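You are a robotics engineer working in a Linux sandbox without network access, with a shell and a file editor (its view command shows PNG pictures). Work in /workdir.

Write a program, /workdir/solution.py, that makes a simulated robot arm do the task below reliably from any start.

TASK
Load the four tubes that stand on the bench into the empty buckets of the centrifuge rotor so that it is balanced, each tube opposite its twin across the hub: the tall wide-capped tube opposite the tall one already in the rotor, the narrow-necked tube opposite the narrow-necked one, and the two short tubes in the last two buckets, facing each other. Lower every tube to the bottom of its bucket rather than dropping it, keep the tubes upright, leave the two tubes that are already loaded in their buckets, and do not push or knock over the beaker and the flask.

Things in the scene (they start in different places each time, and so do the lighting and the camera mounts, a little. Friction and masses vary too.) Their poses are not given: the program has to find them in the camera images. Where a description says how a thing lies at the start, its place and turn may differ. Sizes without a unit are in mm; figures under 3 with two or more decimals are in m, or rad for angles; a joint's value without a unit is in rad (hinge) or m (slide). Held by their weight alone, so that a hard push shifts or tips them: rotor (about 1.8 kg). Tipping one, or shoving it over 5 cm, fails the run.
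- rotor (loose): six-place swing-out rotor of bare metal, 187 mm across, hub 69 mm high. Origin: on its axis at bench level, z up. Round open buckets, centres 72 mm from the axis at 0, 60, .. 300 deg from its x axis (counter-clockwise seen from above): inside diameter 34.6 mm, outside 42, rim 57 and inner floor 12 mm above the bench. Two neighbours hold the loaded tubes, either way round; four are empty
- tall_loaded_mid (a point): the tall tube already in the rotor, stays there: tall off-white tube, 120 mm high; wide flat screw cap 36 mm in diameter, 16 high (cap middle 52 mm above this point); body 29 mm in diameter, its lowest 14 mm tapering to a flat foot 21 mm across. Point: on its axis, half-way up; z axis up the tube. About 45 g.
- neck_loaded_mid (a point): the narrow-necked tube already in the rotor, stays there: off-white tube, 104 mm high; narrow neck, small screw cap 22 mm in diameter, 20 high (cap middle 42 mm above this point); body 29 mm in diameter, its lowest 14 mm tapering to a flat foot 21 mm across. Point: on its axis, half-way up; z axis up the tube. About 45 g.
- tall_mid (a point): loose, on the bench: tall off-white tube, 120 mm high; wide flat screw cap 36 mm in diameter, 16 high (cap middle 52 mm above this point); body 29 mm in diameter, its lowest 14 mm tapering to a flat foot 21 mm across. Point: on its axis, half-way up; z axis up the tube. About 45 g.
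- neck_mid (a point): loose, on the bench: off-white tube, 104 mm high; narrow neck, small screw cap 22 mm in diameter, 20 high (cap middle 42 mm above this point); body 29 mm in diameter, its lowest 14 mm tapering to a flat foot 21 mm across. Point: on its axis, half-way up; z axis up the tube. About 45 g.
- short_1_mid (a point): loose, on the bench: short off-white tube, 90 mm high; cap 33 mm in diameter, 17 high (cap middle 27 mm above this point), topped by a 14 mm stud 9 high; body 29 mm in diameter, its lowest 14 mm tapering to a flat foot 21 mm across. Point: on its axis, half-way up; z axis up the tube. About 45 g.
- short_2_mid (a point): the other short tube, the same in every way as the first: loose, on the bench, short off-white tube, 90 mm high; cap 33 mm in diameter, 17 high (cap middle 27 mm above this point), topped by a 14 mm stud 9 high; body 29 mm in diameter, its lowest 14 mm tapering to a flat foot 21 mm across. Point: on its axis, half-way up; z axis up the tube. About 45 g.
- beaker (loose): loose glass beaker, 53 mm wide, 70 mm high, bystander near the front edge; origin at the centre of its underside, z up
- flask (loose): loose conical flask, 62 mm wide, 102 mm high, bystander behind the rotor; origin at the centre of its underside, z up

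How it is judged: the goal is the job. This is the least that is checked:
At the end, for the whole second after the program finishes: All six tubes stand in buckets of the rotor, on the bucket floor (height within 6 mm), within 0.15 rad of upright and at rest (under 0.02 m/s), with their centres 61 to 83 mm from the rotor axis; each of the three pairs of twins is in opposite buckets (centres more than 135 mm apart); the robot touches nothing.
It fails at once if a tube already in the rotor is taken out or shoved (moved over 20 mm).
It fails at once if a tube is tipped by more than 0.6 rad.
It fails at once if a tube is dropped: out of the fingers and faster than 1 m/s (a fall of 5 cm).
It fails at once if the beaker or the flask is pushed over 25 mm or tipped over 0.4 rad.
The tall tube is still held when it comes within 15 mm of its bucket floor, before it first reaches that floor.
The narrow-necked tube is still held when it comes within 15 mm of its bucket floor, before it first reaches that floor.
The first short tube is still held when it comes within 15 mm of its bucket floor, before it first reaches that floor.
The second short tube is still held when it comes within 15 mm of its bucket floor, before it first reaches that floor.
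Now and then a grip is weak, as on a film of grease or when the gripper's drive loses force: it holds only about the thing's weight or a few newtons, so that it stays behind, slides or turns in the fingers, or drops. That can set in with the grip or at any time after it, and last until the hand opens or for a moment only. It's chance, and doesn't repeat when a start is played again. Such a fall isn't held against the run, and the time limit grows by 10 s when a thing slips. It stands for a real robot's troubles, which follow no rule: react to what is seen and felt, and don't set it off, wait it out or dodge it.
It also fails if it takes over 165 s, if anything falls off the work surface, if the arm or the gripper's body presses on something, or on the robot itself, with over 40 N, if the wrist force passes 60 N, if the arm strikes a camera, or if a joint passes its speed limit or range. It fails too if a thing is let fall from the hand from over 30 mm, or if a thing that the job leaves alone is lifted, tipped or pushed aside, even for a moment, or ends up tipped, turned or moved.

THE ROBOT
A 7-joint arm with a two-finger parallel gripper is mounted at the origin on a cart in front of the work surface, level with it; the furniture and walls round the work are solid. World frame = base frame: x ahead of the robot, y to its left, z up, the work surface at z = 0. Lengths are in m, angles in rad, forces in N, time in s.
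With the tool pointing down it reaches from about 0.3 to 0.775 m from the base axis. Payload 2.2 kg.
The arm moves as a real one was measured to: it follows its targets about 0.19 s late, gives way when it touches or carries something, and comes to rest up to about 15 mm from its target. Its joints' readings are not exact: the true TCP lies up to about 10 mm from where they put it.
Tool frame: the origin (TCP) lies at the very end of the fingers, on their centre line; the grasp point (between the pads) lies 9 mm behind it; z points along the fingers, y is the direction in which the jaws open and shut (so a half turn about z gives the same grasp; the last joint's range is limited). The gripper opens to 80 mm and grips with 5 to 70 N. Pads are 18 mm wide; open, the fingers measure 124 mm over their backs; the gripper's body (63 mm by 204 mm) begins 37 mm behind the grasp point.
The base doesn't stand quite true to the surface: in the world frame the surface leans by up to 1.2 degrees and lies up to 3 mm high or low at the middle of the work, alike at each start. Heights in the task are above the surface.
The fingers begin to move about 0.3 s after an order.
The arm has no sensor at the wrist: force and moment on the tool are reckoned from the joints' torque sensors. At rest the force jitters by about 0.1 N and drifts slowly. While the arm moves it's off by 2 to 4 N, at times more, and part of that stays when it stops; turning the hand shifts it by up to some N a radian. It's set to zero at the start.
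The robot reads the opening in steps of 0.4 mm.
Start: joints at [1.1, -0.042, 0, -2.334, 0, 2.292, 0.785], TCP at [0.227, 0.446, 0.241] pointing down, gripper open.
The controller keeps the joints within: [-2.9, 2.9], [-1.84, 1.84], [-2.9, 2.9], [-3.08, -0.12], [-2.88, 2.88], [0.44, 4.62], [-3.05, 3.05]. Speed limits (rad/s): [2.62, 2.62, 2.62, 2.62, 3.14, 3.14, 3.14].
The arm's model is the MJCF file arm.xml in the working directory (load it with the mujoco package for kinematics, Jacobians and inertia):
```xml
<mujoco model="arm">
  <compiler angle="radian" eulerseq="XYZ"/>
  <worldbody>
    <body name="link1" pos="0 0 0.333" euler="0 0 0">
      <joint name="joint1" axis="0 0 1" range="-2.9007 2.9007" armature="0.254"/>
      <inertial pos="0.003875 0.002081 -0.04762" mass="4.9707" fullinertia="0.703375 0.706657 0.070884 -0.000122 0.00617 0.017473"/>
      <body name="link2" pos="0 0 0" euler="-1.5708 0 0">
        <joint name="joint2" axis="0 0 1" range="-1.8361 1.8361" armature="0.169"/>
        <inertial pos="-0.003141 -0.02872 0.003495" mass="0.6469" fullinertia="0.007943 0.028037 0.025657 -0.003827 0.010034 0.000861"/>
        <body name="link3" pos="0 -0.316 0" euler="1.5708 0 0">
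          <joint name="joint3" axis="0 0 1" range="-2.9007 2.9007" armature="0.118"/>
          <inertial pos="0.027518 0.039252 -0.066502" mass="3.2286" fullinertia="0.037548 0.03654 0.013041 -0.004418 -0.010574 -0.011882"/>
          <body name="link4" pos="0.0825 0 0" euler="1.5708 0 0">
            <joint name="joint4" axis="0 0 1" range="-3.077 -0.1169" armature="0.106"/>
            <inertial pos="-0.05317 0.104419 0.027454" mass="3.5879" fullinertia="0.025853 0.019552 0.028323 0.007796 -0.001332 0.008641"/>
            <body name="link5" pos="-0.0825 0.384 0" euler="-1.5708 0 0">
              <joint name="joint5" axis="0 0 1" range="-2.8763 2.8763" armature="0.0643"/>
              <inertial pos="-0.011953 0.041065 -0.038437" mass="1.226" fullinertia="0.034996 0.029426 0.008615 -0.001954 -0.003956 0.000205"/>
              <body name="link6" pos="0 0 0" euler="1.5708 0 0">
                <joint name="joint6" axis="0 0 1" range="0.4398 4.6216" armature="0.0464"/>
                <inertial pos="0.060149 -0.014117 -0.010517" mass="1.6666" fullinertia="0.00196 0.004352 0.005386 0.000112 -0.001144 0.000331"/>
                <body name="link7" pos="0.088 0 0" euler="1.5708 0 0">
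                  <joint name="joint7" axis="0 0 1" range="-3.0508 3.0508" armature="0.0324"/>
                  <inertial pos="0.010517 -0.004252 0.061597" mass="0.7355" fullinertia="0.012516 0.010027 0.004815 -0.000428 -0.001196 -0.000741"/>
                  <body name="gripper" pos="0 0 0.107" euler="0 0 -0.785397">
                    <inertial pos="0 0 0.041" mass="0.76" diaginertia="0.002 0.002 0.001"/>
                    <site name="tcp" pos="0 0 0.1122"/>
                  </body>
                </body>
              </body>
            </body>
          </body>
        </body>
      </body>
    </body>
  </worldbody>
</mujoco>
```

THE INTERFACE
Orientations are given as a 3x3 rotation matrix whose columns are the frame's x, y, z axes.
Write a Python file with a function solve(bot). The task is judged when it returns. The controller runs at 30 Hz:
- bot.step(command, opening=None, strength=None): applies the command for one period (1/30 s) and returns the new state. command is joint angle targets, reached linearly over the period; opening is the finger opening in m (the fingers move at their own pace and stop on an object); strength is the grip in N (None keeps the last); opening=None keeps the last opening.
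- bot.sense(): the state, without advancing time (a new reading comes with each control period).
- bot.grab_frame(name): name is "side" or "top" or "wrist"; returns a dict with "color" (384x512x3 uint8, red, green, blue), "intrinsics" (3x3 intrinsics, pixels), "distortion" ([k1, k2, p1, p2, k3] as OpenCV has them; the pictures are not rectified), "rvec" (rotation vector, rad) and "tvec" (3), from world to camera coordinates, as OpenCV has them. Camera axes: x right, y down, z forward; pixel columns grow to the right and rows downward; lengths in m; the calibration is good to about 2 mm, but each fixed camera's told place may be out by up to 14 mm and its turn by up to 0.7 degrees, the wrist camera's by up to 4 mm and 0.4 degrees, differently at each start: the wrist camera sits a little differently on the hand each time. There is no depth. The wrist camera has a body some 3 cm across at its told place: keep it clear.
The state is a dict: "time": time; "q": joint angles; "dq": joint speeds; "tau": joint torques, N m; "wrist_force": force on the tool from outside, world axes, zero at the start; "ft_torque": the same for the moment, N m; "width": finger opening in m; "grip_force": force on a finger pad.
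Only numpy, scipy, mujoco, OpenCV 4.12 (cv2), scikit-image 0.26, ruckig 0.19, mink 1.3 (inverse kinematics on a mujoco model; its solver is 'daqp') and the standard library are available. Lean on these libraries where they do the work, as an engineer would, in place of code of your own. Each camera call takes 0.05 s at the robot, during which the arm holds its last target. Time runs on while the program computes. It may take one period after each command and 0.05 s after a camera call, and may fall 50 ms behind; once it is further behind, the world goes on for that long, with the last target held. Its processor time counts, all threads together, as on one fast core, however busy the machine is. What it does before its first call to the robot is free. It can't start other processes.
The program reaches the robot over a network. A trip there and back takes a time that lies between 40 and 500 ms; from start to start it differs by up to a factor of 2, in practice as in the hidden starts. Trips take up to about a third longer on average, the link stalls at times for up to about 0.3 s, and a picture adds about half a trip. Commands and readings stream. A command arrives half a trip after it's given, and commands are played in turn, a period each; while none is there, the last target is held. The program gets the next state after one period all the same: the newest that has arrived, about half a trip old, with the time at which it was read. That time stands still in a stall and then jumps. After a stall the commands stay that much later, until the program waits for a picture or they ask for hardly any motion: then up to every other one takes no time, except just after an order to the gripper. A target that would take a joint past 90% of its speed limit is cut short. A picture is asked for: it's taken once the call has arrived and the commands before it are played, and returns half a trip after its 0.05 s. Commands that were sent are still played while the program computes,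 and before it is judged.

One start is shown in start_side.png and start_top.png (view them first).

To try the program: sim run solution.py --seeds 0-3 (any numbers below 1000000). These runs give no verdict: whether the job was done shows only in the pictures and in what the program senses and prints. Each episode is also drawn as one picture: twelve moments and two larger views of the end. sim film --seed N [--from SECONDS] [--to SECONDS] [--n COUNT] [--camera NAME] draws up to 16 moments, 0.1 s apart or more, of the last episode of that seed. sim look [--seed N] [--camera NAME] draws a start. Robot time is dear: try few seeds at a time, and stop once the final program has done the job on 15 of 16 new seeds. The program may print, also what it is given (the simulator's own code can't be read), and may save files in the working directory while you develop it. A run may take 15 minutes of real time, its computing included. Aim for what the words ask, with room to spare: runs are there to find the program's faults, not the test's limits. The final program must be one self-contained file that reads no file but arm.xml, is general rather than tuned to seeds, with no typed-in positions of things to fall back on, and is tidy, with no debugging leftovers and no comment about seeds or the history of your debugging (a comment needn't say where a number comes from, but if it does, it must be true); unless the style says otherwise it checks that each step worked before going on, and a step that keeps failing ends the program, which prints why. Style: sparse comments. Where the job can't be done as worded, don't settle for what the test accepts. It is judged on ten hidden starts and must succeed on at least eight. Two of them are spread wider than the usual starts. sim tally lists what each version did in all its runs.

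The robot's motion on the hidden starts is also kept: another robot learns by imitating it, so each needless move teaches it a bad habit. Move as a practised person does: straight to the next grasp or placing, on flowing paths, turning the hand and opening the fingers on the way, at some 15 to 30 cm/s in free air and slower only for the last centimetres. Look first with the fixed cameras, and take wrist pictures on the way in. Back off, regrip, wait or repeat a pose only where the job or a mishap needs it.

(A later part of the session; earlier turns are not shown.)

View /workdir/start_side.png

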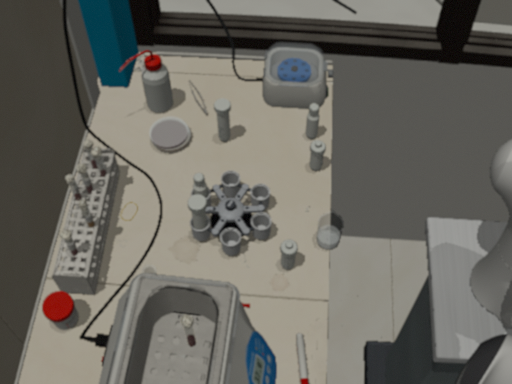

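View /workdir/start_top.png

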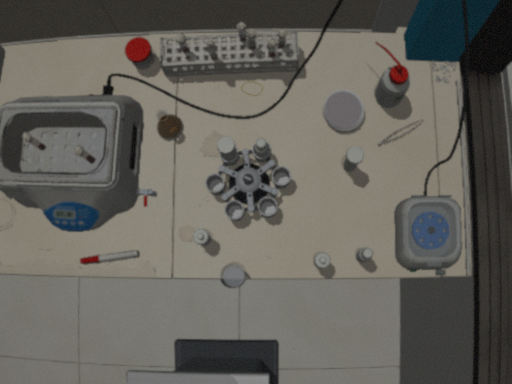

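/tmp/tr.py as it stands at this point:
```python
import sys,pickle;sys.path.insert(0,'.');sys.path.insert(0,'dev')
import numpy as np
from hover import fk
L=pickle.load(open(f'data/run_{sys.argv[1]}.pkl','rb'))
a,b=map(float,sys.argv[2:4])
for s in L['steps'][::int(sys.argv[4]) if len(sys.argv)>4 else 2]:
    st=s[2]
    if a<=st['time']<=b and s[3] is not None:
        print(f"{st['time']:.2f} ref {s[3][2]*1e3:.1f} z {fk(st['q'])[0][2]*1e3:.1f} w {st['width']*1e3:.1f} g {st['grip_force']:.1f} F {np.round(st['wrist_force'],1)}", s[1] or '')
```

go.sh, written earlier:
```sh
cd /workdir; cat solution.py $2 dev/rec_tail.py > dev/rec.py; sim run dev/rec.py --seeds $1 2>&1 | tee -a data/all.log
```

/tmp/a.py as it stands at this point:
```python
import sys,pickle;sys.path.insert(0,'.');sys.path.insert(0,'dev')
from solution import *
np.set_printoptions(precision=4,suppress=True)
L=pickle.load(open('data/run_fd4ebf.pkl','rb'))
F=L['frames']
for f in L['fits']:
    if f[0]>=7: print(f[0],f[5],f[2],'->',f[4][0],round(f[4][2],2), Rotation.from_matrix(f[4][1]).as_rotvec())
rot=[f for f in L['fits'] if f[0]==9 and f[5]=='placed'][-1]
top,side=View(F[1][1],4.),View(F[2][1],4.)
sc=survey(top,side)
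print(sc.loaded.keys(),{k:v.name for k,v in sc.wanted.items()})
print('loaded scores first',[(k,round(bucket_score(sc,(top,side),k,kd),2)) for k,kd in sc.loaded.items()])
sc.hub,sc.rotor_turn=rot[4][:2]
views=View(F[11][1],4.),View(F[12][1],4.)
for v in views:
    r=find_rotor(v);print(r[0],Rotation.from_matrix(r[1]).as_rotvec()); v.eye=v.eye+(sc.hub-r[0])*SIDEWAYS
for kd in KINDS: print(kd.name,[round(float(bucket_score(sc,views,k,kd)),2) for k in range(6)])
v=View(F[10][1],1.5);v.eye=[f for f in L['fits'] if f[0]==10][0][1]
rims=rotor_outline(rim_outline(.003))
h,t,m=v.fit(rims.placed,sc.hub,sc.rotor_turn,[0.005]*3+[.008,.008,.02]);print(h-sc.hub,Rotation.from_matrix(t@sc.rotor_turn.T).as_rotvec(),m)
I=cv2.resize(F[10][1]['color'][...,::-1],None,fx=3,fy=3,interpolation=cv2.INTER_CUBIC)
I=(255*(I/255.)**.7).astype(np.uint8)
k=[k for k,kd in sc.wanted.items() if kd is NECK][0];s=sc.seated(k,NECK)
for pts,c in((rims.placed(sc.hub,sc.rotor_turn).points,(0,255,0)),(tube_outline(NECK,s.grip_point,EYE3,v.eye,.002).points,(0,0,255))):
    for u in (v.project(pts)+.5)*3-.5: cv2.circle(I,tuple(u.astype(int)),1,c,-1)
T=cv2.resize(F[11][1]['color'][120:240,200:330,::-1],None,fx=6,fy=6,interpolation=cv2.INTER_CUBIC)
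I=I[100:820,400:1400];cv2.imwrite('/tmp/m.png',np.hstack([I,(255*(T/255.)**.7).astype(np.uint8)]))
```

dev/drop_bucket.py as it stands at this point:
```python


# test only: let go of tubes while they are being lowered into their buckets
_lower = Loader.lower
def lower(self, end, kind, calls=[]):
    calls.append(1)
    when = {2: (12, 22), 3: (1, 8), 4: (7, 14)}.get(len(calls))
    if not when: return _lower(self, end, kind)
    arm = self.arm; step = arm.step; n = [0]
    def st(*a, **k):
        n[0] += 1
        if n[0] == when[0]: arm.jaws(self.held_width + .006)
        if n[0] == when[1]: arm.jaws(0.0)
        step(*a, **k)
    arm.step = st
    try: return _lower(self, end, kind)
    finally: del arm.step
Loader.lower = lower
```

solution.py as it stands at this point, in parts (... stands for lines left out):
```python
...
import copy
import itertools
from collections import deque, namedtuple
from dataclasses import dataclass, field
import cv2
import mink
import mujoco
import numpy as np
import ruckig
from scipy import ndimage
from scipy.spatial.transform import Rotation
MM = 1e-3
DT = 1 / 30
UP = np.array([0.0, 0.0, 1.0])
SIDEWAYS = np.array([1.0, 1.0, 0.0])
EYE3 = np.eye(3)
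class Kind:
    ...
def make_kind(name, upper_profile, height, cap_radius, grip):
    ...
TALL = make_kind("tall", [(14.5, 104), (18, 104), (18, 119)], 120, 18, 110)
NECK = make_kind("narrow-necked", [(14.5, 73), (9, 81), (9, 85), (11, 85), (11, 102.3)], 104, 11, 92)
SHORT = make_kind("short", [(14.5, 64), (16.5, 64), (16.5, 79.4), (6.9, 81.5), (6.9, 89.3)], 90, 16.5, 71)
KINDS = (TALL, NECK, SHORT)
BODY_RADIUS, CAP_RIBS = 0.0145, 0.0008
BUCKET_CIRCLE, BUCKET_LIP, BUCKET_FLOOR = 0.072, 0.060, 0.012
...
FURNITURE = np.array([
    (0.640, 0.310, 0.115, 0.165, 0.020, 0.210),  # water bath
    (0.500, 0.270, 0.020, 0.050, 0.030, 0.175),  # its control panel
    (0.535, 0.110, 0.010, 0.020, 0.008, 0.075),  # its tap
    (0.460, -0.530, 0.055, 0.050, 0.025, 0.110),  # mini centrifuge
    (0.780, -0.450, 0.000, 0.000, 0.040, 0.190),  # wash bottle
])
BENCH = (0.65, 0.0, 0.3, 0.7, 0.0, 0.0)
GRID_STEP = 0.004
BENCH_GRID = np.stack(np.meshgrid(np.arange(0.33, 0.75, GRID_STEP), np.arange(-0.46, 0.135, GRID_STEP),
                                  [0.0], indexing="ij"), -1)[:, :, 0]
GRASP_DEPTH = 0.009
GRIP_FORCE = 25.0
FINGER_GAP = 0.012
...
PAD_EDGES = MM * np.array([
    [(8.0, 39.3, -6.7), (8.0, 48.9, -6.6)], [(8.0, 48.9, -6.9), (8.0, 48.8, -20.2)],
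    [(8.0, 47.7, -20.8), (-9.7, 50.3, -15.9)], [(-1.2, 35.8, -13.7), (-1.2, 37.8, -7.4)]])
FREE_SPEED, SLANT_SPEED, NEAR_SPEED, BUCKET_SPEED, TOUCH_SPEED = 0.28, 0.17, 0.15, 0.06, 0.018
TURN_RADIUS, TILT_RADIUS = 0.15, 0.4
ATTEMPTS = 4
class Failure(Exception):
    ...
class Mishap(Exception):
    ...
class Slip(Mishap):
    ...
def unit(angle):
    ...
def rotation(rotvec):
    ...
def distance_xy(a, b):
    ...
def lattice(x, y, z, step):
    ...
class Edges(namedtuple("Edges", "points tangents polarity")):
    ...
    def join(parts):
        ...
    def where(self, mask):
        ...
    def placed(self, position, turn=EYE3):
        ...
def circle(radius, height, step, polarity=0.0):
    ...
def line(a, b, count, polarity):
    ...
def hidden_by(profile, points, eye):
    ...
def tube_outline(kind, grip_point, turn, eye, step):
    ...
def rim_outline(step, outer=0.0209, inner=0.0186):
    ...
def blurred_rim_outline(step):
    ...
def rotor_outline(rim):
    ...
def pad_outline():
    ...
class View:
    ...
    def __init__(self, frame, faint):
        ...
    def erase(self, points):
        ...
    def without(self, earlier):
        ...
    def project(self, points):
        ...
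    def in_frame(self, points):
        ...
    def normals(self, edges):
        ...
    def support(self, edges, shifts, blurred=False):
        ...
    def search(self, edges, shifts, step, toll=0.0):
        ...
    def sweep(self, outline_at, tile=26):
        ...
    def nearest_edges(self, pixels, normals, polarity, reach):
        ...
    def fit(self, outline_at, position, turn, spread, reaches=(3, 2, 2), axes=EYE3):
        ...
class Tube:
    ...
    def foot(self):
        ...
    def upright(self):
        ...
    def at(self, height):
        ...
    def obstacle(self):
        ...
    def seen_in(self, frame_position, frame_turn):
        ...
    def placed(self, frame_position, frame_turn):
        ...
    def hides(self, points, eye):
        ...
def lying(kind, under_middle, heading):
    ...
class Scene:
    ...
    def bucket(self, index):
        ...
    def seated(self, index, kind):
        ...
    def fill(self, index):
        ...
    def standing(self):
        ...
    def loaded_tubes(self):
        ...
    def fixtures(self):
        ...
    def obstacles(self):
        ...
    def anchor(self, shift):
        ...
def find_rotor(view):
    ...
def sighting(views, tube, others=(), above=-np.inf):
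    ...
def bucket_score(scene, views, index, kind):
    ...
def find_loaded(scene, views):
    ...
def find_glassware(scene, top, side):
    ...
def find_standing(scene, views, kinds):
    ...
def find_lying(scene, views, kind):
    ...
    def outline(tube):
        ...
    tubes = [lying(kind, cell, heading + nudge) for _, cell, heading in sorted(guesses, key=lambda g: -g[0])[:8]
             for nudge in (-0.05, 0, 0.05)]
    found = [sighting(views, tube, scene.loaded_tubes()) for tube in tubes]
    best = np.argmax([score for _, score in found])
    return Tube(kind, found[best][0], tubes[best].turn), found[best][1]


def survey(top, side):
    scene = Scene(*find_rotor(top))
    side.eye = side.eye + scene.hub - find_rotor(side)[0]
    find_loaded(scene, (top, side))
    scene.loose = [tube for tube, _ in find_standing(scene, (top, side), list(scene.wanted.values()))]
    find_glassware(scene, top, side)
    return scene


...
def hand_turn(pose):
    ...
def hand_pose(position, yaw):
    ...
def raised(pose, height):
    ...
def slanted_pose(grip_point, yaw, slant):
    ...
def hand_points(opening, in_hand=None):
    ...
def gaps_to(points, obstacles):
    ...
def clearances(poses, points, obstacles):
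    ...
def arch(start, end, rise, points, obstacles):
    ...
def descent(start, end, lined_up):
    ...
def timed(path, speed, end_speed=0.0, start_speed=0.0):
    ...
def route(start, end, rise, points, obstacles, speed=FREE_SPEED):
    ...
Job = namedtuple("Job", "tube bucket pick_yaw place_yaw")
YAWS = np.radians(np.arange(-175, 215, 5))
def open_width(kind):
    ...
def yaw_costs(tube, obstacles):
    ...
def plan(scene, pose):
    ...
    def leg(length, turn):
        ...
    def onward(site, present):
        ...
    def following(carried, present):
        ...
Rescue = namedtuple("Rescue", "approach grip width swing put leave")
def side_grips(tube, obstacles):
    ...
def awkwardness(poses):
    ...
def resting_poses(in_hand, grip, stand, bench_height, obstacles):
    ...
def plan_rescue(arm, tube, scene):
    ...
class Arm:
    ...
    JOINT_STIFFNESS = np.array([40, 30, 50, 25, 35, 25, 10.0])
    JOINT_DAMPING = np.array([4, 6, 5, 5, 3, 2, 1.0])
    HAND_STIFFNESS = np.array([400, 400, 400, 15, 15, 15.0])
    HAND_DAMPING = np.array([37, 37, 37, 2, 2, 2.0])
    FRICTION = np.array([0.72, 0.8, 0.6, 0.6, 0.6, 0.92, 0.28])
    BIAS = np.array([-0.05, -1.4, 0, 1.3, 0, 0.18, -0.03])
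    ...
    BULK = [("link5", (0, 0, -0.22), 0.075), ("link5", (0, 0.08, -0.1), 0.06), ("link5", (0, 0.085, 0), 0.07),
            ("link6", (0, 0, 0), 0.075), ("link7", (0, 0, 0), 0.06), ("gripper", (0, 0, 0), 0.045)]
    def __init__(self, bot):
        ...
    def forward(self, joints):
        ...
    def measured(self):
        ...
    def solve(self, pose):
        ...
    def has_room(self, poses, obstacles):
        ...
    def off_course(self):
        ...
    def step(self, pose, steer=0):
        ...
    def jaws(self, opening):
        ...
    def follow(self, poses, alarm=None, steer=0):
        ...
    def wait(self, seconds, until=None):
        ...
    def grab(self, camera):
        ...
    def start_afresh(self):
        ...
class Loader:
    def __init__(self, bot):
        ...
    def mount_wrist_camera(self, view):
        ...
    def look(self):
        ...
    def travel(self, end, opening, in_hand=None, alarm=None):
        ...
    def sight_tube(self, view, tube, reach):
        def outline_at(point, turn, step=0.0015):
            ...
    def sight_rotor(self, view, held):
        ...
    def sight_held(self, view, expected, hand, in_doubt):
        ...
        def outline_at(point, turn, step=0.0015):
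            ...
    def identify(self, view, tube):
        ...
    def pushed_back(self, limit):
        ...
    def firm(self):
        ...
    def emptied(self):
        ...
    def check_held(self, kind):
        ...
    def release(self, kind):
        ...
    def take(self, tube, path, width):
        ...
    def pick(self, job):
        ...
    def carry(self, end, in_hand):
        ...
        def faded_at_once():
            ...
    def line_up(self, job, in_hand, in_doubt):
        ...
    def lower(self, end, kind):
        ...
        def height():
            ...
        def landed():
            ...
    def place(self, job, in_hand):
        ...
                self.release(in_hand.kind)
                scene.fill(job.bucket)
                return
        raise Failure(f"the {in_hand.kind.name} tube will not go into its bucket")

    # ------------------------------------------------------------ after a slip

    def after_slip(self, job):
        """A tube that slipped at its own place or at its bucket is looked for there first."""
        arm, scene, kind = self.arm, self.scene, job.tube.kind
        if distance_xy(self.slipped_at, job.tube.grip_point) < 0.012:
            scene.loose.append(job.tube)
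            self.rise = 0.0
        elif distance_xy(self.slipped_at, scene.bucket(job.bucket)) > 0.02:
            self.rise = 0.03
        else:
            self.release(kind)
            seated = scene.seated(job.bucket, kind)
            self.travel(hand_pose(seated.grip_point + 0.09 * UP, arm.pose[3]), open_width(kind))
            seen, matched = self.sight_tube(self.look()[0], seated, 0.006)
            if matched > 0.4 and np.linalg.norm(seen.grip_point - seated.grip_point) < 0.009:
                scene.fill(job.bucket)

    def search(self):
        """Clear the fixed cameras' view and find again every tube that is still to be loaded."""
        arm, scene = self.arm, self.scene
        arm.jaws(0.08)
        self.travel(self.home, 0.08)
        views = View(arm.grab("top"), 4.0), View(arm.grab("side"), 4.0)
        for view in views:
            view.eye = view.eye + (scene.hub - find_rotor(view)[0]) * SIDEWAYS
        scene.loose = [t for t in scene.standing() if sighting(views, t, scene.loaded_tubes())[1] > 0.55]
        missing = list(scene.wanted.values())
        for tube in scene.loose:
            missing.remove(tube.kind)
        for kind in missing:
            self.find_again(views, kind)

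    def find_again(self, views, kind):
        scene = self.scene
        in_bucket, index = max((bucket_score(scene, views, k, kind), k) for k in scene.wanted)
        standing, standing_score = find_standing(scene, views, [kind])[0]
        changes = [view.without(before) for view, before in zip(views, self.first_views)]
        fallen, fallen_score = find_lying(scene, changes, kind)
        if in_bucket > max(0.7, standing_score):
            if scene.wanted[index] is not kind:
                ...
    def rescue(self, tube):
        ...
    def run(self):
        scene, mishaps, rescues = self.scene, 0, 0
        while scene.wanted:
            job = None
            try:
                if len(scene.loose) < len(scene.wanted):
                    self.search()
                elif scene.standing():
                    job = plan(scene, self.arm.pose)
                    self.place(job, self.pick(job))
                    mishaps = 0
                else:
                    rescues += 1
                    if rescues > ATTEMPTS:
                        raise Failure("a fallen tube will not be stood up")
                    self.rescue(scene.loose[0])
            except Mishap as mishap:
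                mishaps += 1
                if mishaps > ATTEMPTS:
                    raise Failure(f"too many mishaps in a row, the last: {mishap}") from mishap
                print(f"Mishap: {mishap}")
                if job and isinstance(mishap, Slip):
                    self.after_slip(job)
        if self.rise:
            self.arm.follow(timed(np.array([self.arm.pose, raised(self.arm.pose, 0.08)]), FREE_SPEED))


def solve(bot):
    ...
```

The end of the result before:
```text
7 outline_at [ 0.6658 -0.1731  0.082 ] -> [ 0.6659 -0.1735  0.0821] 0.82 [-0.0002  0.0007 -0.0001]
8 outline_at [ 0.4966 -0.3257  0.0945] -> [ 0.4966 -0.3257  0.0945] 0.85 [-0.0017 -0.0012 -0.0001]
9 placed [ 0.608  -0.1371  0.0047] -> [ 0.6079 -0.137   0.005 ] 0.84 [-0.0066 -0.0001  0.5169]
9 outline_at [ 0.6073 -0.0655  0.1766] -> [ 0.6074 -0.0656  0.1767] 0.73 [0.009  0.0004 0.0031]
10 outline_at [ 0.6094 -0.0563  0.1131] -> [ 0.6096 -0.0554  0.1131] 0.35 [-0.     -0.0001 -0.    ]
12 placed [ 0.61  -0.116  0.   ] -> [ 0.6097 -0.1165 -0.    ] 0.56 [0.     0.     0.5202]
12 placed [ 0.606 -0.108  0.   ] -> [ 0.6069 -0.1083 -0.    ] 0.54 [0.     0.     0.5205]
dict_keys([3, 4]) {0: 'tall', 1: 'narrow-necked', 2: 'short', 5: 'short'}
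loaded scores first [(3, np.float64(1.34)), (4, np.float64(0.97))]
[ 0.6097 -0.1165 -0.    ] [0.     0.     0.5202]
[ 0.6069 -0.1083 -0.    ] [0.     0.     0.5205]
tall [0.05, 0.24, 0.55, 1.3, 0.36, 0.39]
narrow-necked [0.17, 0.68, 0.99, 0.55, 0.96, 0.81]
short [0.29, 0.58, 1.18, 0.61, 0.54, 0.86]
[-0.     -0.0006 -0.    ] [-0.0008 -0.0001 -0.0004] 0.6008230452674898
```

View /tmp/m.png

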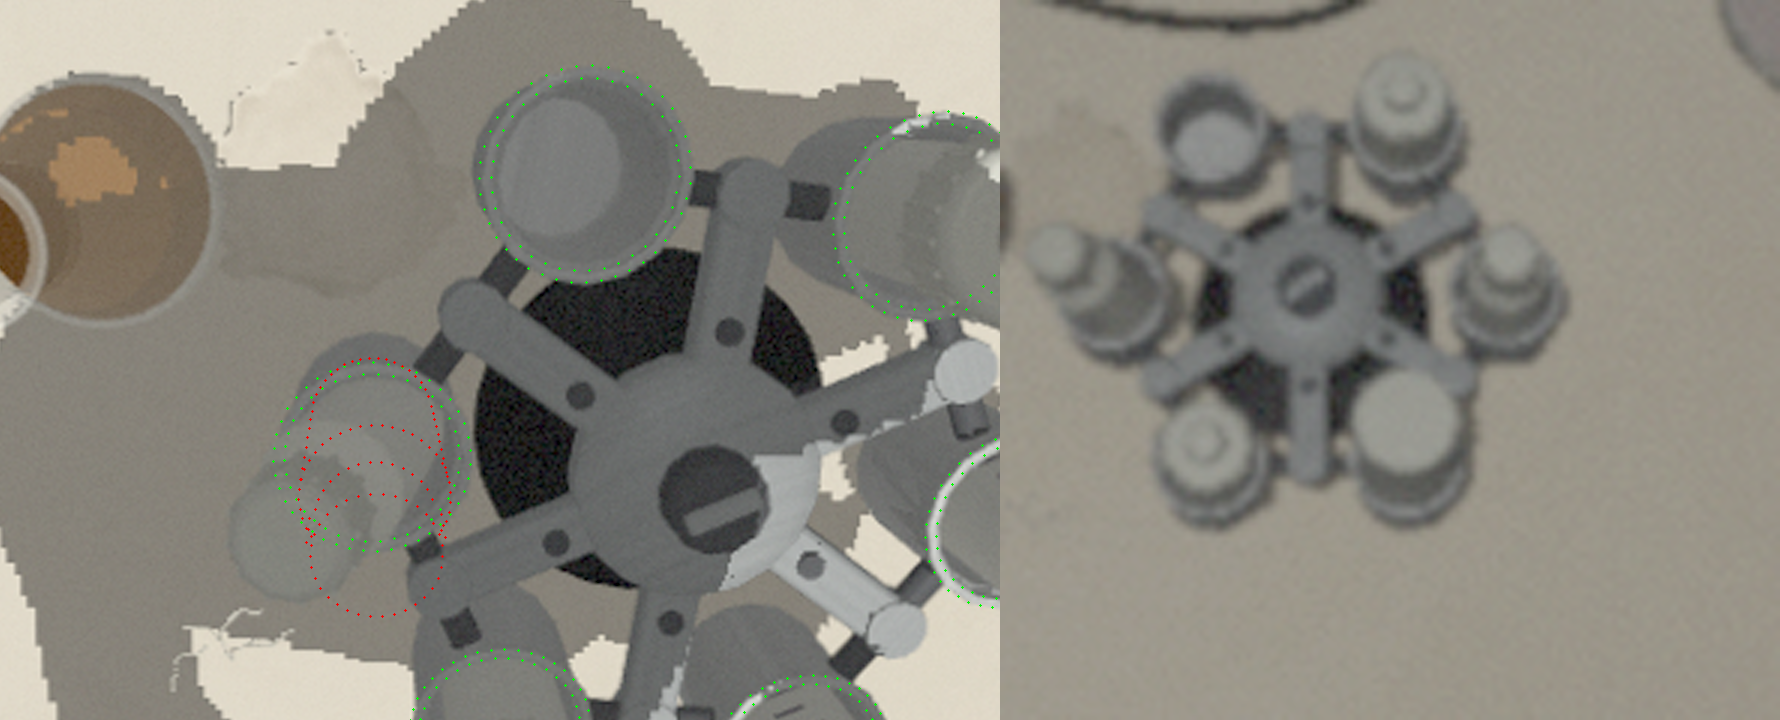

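```bash
cd /workdir && python - <<'EOF'
s = open('solution.py').read()
def rep(a, b):
    global s
    assert s.count(a) == 1, (s.count(a), a)
    s = s.replace(a, b)
a = s.index('    def after_slip(self, job):'); b = s.index('    def search(self):\n        """Clear')
s = s[:a] + '''    def after_slip(self, job):
        """A tube that slipped at its own place or at its bucket is looked for there first."""
        if distance_xy(self.slipped_at, job.tube.grip_point) < 0.012:
            self.scene.loose.append(job.tube)
            self.rise = 0.0
        elif distance_xy(self.slipped_at, self.scene.bucket(job.bucket)) < 0.02:
            self.check_bucket(job)
        else:
            self.rise = 0.03

    def check_bucket(self, job):
        """Look for the tube in its bucket, and load it afresh if it leans there."""
        arm, scene, kind = self.arm, self.scene, job.tube.kind
        # Fingertips that rest on the cap would drag it along as they open.
        unloaded = raised(arm.pose, max(self.slipped_at[2] - arm.pose[2], 0) + 0.002)
        arm.follow(timed(np.array([arm.pose, unloaded]), NEAR_SPEED))
        self.release(kind)
        seated = scene.seated(job.bucket, kind)
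        self.travel(hand_pose(seated.grip_point + 0.07 * UP, job.place_yaw), open_width(kind))
        tube, score = find_in_bucket(self.look()[0], seated)
        if score < 0.4:
            return
        if distance_xy(tube.grip_point, seated.grip_point) < 0.0065:
            scene.fill(job.bucket)
            return
        print(f"The {kind.name} tube leans in its bucket: loading it again")
        tube = Tube(kind, tube.grip_point)
        scene.loose.append(tube)
        grip = hand_pose(tube.grip_point - GRASP_DEPTH * UP, job.place_yaw)
        in_hand = self.take(tube, descent(arm.pose, grip, 0.04), 2 * kind.cap_radius)
        self.wavered = True
        self.place(job, in_hand)

''' + s[b:]
rep('''def survey(top, side):''', '''def find_in_bucket(view, seated):
    """The most likely pose of a tube that may lean in its bucket, and its score."""
    pivot, lip = seated.at(0.03), seated.at(BUCKET_LIP - BUCKET_FLOOR)[2]
    options = []
    for lean in [np.zeros(3), *(tilt * unit(k * np.pi / 6) for tilt in (0.09, 0.17) for k in range(12))]:
        tube = seated.seen_in(pivot, EYE3).placed(pivot, rotation(lean))
        edges = tube_outline(tube.kind, tube.grip_point, tube.turn, view.eye, 0.003)
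        shift, score = view.search(edges.where(edges.points[:, 2] > lip), lattice(0.003, 0.003, 0, 0.001), 0.001)
        options.append((tube.placed(shift, EYE3), score))
    return max(options, key=lambda option: option[1])


def survey(top, side):''')
rep('''        scene, mishaps, rescues = self.scene, 0, 0
        while scene.wanted:
            job = None
            try:
                if len(scene.loose) < len(scene.wanted):''', '''        scene, mishaps, rescues, slipped = self.scene, 0, 0, None
        while scene.wanted:
            job, slipped = slipped, None
            try:
                if job:
                    self.after_slip(job)
                elif len(scene.loose) < len(scene.wanted):''')
rep('''                if job and isinstance(mishap, Slip):
                    self.after_slip(job)
''', '''                if isinstance(mishap, Slip):
                    slipped = job
''')
open('solution.py','w').write(s)
EOF
cat > /tmp/b.py <<'EOF'
import sys,pickle,time,glob;sys.path.insert(0,'.');sys.path.insert(0,'dev')
from solution import *
np.set_printoptions(precision=4,suppress=True)
L=pickle.load(open('data/run_fd4ebf.pkl','rb'))
F=L['frames']
for fr,rf,tests in((7,6,((2,SHORT),(0,TALL),(0,SHORT),(0,NECK),(1,NECK),(1,SHORT),(1,TALL))),(10,9,((1,NECK),(0,TALL),(0,SHORT),(0,NECK),(5,SHORT)))):
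    rot=[f for f in L['fits'] if f[0]==rf and f[5]=='placed'][-1]
    sc=Scene(*rot[4][:2])
    v=View(F[fr][1],1.5);v.eye=[f for f in L['fits'] if f[0]==fr][0][1]
    for k,kd in tests:
        s=sc.seated(k,kd);t0=time.process_time();t,score=find_in_bucket(v,s)
        print(fr,k,kd.name,round(float(score),2),(t.grip_point-s.grip_point)*1e3,t.turn[:,2],round(time.process_time()-t0,2))
EOF
python /tmp/b.py
```

```text
7 2 short 0.12 [ 8.6738  6.1349 -0.9244] [0.1465 0.0846 0.9856] 0.07
7 0 tall 0.3 [-16.8679   3.      -1.1532] [-0.1692  0.      0.9856] 0.06
7 0 short 0.33 [ 6.8016 -9.3405 -0.9244] [ 0.0846 -0.1465  0.9856] 0.07
7 0 narrow-necked 0.33 [-13.4893  -1.6667  -1.2271] [-0.1692  0.      0.9856] 0.07
7 1 narrow-necked 0.34 [-2.2447  7.4173 -1.2271] [-0.0846  0.1465  0.9856] 0.08
7 1 short 0.35 [-3.0184  2.3333 -0.1659] [-0.0899  0.      0.996 ] 0.06
7 1 tall 0.27 [  9.434  -14.7213  -1.4866] [ 0.0846 -0.1465  0.9856] 0.05
10 1 narrow-necked 1.18 [ 0.3333 12.4893 -0.5604] [0.     0.1692 0.9856] 0.05
10 0 tall 0.39 [ 0.5951  6.8936 -0.6571] [0.0449 0.0778 0.996 ] 0.04
10 0 short 0.62 [1.3333 6.685  0.1674] [0.     0.0899 0.996 ] 0.06
10 0 narrow-necked 0.51 [0.3333 7.5725 0.0824] [0.     0.0899 0.996 ] 0.05
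10 5 short 1.19 [ 0.8242 -0.858  -0.4993] [-0.0449 -0.0778  0.996 ] 0.06
```

```bash
cd /workdir && sed -i 's/        if score < 0.4:\n            return/X/' solution.py && python - <<'EOF'
s = open('solution.py').read()
a='''        if score < 0.4:
            return
'''
assert s.count(a)==1
s=s.replace(a,a.replace('0.4','0.75'))
open('solution.py','w').write(s)
EOF
sed -i 's/((2,SHORT),(0,TALL)/((5,SHORT),(0,TALL)/' /tmp/b.py; python /tmp/b.py | head -1; bash dev/go.sh 18 dev/drop_bucket.py
```

```text
7 5 short 1.23 [-0.1913  1.1575 -0.4993] [-0.0778 -0.0449  0.996 ] 0.09
seed 18: ran (46.33 s, 0.97 s of it while the program computed)
  peaks (forces smoothed over 0.04 s; joint_speed as a share of its limit): {'wrist_N': 10.31, 'joint_speed': 0.36}
  printed:
    Mishap: the short tube slid down in the fingers
    Mishap: the narrow-necked tube slipped out of the fingers
    Mishap: the tall tube slipped out of the fingers
    All four tubes are loaded
    WEAK 44 [(30.56, 7.5), (30.58, 2.5), (30.62, 4.4)] [(42.48, 0.7), (42.5, 0.5)]
    LOG fd4ebf
seed 18 drawn, picture: /workdir/pics/film_39_18.png
1 run
```

View /workdir/pics/film_39_18.png

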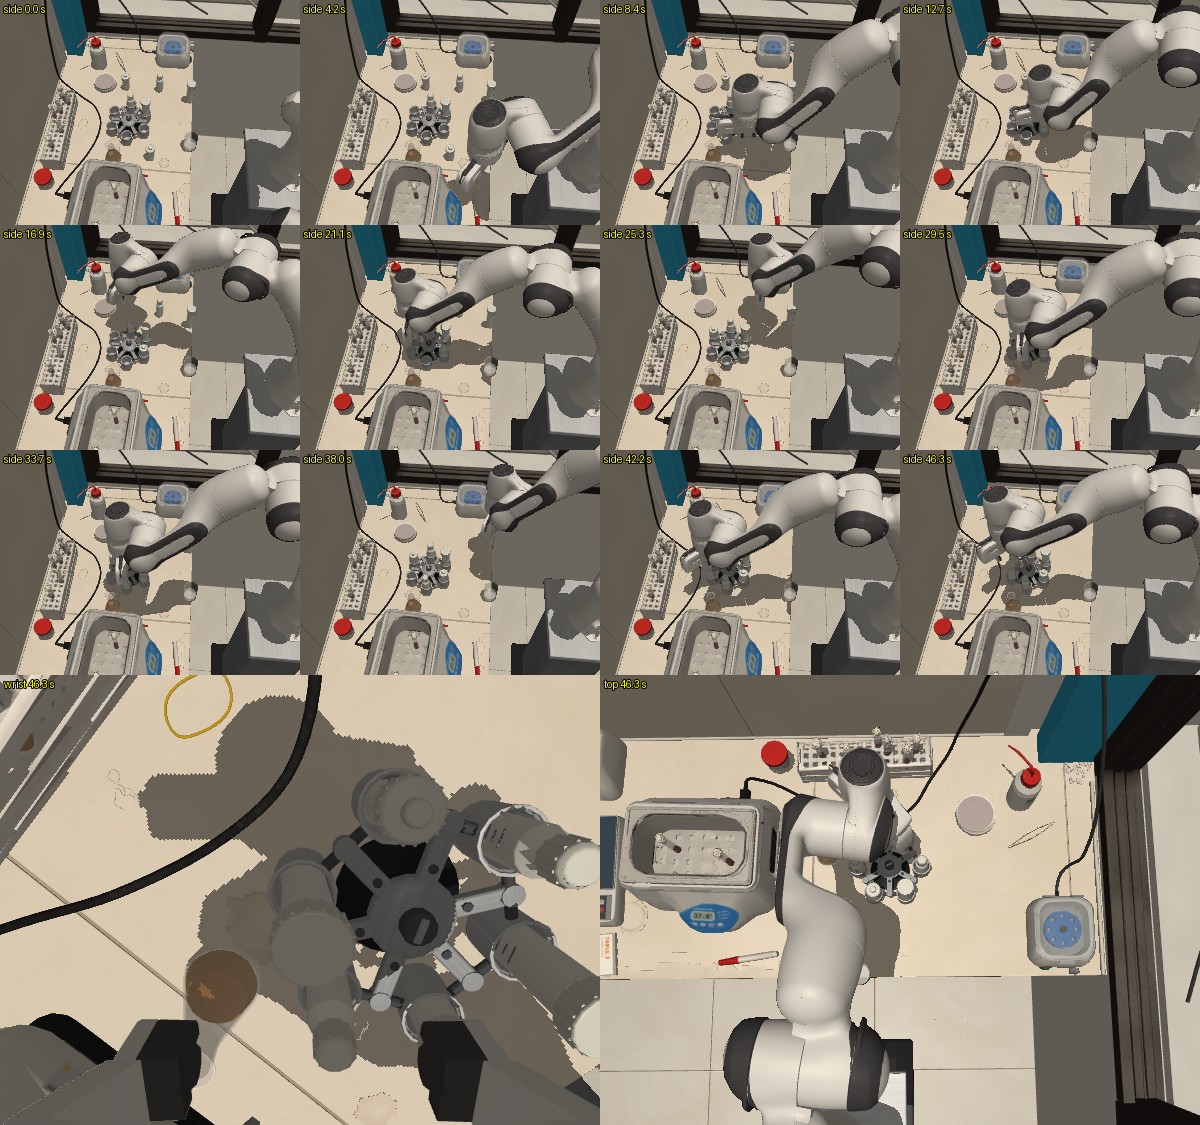

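```bash
cd /workdir && cat dev/drop_bucket.py > dev/drop_lean.py && sed -i 's/when = {2: (12, 22), 3: (1, 8), 4: (7, 14)}/when = {3: (1, 8)}/' dev/drop_lean.py && cat >> dev/drop_lean.py <<'EOF'
_check = Loader.check_bucket
def check_bucket(self, job):
    self.slipped_at = self.slipped_at * SIDEWAYS
    self.arm.follow([raised(self.arm.pose, -0.002)] * 3)
    _check(self, job)
Loader.check_bucket = check_bucket
EOF
bash dev/go.sh 18 dev/drop_lean.py; bash dev/go.sh 14 dev/drop.py;  bash dev/go.sh 17 dev/drop.py; sim tally | tail -4
```

```text
seed 18: ran (53.33 s, 0.9 s of it while the program computed)
  peaks (forces smoothed over 0.04 s; joint_speed as a share of its limit): {'wrist_N': 16.22, 'joint_speed': 0.36}
  printed:
    Mishap: the narrow-necked tube slipped out of the fingers
    The narrow-necked tube leans in its bucket: loading it again
    Mishap: no firm grip on the narrow-necked tube
    All four tubes are loaded
    WEAK 74 [(15.78, 0.1), (15.81, 0.1), (24.39, 0.0)] [(34.93, 0.0), (36.97, 0.1)]
    LOG fd4ebf
seed 18 drawn, picture: /workdir/pics/film_40_18.png
1 run
seed 14: ran (45.68 s, 3.5 s of it while the program computed)
  peaks (forces smoothed over 0.04 s; joint_speed as a share of its limit): {'wrist_N': 3.76, 'joint_speed': 0.36}
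  printed:
    Mishap: the short tube slipped out of the fingers
    The short tube has fallen over: picking it up
    Stopped: the fallen short tube lies where the hand cannot get at it
    WEAK 1 [(20.05, 0.0)] [(20.05, 0.0)]
    LOG f726c9
seed 14 drawn, picture: /workdir/pics/film_41_14.png
1 run
seed 17: ran (47.78 s, 3.33 s of it while the program computed)
  peaks (forces smoothed over 0.04 s; joint_speed as a share of its limit): {'wrist_N': 6.73, 'joint_speed': 0.4}
  printed:
    Mishap: the narrow-necked tube slipped out of the fingers
    The grip is weak: gripping again
    The narrow-necked tube has fallen over: picking it up
    Stopped: the fallen narrow-necked tube lies where the hand cannot get at it
    WEAK 10 [(20.43, 10.5), (20.46, 4.4), (20.5, 2.2)] [(20.7, 1.9), (20.73, 1.9)]
    LOG 1c01b1
seed 17 drawn, picture: /workdir/pics/film_42_17.png
1 run
version 11, dev/rec.py: 1 runs, on seeds 18; peak wrist force 10 N, highest fall 40 mm, largest shift of a thing to be left alone 0 mm
version 12, dev/rec.py: 1 runs, on seeds 18; peak wrist force 16 N, highest fall 39 mm, largest shift of a thing to be left alone 2 mm
version 13, dev/rec.py: 2 runs, on seeds 14,17; peak wrist force 7 N, highest fall 81 mm, largest shift of a thing to be left alone 0 mm
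The program as it stands hasn't run.
```

```bash
cd /workdir && python dev/show.py fd4ebf 9 10 11 12; python /tmp/tr.py fd4ebf 31.5 43 4; cp /tmp/m.png /tmp/m1.png; python - <<'EOF'
import cv2,numpy as np
a=cv2.imread('/workdir/pics/film_41_14.png')[675:];b=cv2.imread('/workdir/pics/film_42_17.png')[675:];c=cv2.imread('/workdir/pics/film_40_18.png')[675:]
cv2.imwrite('/tmp/m2.png',np.vstack([a,b,c]))
EOF
```

View /tmp/m1.png

View /tmp/m2.png

```text
lag 12
31.52 ref 160.1 z 179.7 w 46.0 g 0.0 F [ 2.  -1.5 -0.8] 
31.67 ref 140.3 z 179.4 w 46.0 g 0.0 F [ 1.8 -1.7  0.4] 
31.80 ref 120.1 z 172.5 w 46.0 g 0.0 F [2.2 0.3 2. ] 
31.93 ref 104.0 z 154.2 w 46.0 g 0.0 F [1.5 0.4 1.4] 
32.07 ref 98.7 z 133.0 w 46.0 g 0.0 F [3.  0.5 1.3] 
32.20 ref 98.5 z 113.3 w 46.0 g 0.0 F [2.3 1.4 1.3] 
32.33 ref 98.5 z 99.6 w 46.0 g 0.0 F [ 2.8  0.9 -0.6] 
32.47 ref 98.5 z 97.3 w 46.0 g 0.0 F [1.2 1.7 0.6] 
32.59 ref 98.5 z 97.4 w 42.1 g 0.0 F [1.3 1.2 0.5] 
32.72 ref 98.5 z 97.4 w 30.4 g 0.0 F [1.3 1.6 0.4] 
32.87 ref 98.5 z 97.5 w 23.4 g 22.2 F [0.9 1.7 0.5] 
33.00 ref 98.5 z 97.5 w 23.4 g 22.2 F [0.8 1.7 1. ] 
33.13 ref 98.5 z 97.5 w 23.4 g 22.2 F [0.9 1.6 1. ] 
33.27 ref 98.5 z 97.5 w 23.4 g 22.2 F [0.8 1.7 0.9] 
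33.40 ref 98.5 z 97.5 w 23.4 g 22.2 F [0.8 1.6 1. ] 
33.53 ref 98.5 z 97.5 w 23.4 g 22.2 F [0.8 1.6 0.9] 
33.67 ref 98.5 z 97.5 w 23.4 g 22.2 F [0.9 1.6 0.9] 
33.80 ref 98.5 z 97.5 w 23.4 g 22.2 F [0.9 1.6 0.9] 
33.93 ref 98.5 z 97.5 w 23.4 g 22.2 F [0.8 1.5 1.1] 
34.07 ref 98.5 z 97.5 w 23.4 g 22.2 F [0.8 1.6 1.1] 
34.19 ref 98.5 z 97.5 w 27.3 g 0.0 F [1.1 2.1 0.9] 
34.33 ref 99.5 z 97.5 w 41.0 g 0.0 F [1.2 2.  1.2] 
34.47 ref 107.0 z 97.5 w 45.6 g 0.0 F [1.2 1.6 1.6] 
34.60 ref 122.8 z 97.5 w 46.0 g 0.0 F [1.1 1.4 1.7] 
34.73 ref 139.7 z 98.7 w 46.0 g 0.0 F [ 0.3  0.8 -0.4] 
34.87 ref 148.0 z 108.2 w 46.0 g 0.0 F [ 1.9  0.3 -2.3] 
35.00 ref 147.5 z 126.9 w 46.0 g 0.0 F [ 2.   0.5 -1. ] 
35.60 ref 149.8 z 149.9 w 46.0 g 0.0 F [2.9 0.  0.5] 
35.73 ref 147.7 z 149.8 w 46.0 g 0.0 F [3.  0.1 0.6] 
35.87 ref 137.3 z 149.8 w 46.0 g 0.0 F [3.1 0.2 0.7] 
36.00 ref 119.2 z 149.8 w 46.0 g 0.0 F [3.4 0.3 1. ] 
36.13 ref 103.7 z 146.6 w 46.0 g 0.0 F [2.7 2.4 1.3] 
36.26 ref 98.6 z 134.2 w 46.0 g 0.0 F [1.9 0.4 1.9] 
36.40 ref 98.4 z 113.0 w 46.0 g 0.0 F [1.7 0.3 0.1] 
36.53 ref 98.4 z 98.9 w 46.0 g 0.0 F [1.7 1.5 0.6] 
36.67 ref 98.4 z 96.9 w 46.0 g 0.0 F [ 2.1 -0.2  2.3] 
36.80 ref 98.4 z 97.1 w 41.3 g 0.0 F [ 1.3 -0.2  2.1] 
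36.93 ref 98.4 z 97.1 w 28.5 g 0.0 F [1.5 0.3 1.9] 
37.07 ref 98.5 z 97.1 w 21.4 g 24.9 F [2.1 0.8 1.5] 
37.20 ref 100.6 z 97.1 w 21.4 g 24.9 F [2.1 0.8 1.4] 
37.33 ref 111.4 z 97.1 w 21.4 g 24.9 F [2.1 0.9 1.5] 
37.47 ref 131.7 z 97.2 w 21.4 g 24.9 F [1.8 0.7 0.9] 
37.60 ref 153.2 z 99.4 w 21.4 g 24.9 F [ 1.8  0.  -1.9] 
37.73 ref 166.8 z 112.9 w 21.4 g 24.9 F [ 1.8 -0.1 -3.1] 
37.86 ref 170.3 z 134.8 w 21.4 g 24.9 F [ 1.4  0.4 -2.4] 
37.99 ref 170.4 z 158.1 w 21.4 g 24.9 F [ 2.8  1.1 -0.4] 
38.69 ref 169.4 z 170.9 w 21.4 g 24.9 F [ 2.6  0.2 -1.1] 
38.83 ref 162.4 z 170.9 w 21.4 g 24.9 F [ 2.8  0.  -1.1] 
38.96 ref 154.4 z 170.9 w 21.4 g 24.9 F [ 2.9 -0.1 -1.2] 
39.09 ref 146.5 z 168.2 w 21.4 g 24.9 F [2.6 0.8 1.3] 
39.23 ref 138.5 z 159.5 w 21.4 g 24.9 F [3.2 0.6 0.7] 
39.36 ref 130.5 z 151.0 w 21.4 g 24.9 F [ 2.   1.2 -0.6] 
39.49 ref 122.6 z 143.1 w 21.4 g 24.9 F [2.6 1.1 0.9] 
39.62 ref 114.6 z 135.9 w 21.4 g 24.9 F [3.  2.1 1.6] 
39.76 ref 106.9 z 127.6 w 21.4 g 24.9 F [1.7 0.5 1.9] 
39.89 ref 103.0 z 119.7 w 21.4 g 24.9 F [2.4 0.1 0.5] 
40.02 ref 100.5 z 111.6 w 21.4 g 24.9 F [3.2 0.9 0.7] 
40.16 ref 98.1 z 104.2 w 21.4 g 24.9 F [2.9 1.  0.3] 
40.29 ref 95.6 z 101.2 w 21.4 g 24.9 F [2.5 1.4 0.9] 
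40.42 ref 95.0 z 99.3 w 21.4 g 24.9 F [2.5 2.1 0.1] 
40.56 ref 95.0 z 97.0 w 21.4 g 24.9 F [0.2 2.  6.7] 
40.69 ref 95.0 z 97.1 w 21.4 g 24.9 F [2.3 1.8 1.4] {'opening': 0.046, 'strength': 25.0}
40.83 ref 95.0 z 97.1 w 21.4 g 24.9 F [2.3 1.5 1.6] 
40.96 ref 95.0 z 97.1 w 21.4 g 24.9 F [2.1 1.5 1.4] 
41.09 ref 95.0 z 97.1 w 21.4 g 24.9 F [2.2 1.4 1.5] 
41.22 ref 95.0 z 97.1 w 21.4 g 24.9 F [2.2 1.4 1.4] 
41.35 ref 95.0 z 96.7 w 28.5 g 0.0 F [2.8 0.7 0.5] {'opening': 0.060000000000000005, 'strength': 25.0}
41.48 ref 97.2 z 95.8 w 41.3 g 0.0 F [2.4 1.1 0.8] 
41.62 ref 108.4 z 95.3 w 45.6 g 0.0 F [2.3 0.5 0.9] 
41.76 ref 132.8 z 95.4 w 46.0 g 0.0 F [1.6 0.5 1.4] 
41.89 ref 157.0 z 98.2 w 46.0 g 0.0 F [ 3.2  1.  -1. ] 
42.02 ref 169.2 z 111.9 w 53.8 g 0.0 F [ 4.   1.2 -3.5] 
42.15 ref 175.7 z 138.5 w 59.7 g 0.0 F [ 3.1  1.8 -1.2] 
42.29 ref 179.4 z 166.0 w 60.1 g 0.0 F [3.8 2.  1.4] 
42.42 ref 181.0 z 175.9 w 60.1 g 0.0 F [3.6 1.7 0.2] 
42.56 ref 180.7 z 179.1 w 60.1 g 0.0 F [3.4 1.4 0.5] 
42.69 ref 178.3 z 180.6 w 60.1 g 0.0 F [4.1 1.5 1.1] 
42.83 ref 173.2 z 181.3 w 60.1 g 0.0 F [3.2 1.6 0.7] 
42.96 ref 165.2 z 180.7 w 60.1 g 0.0 F [3.5 1.4 0.3]
```

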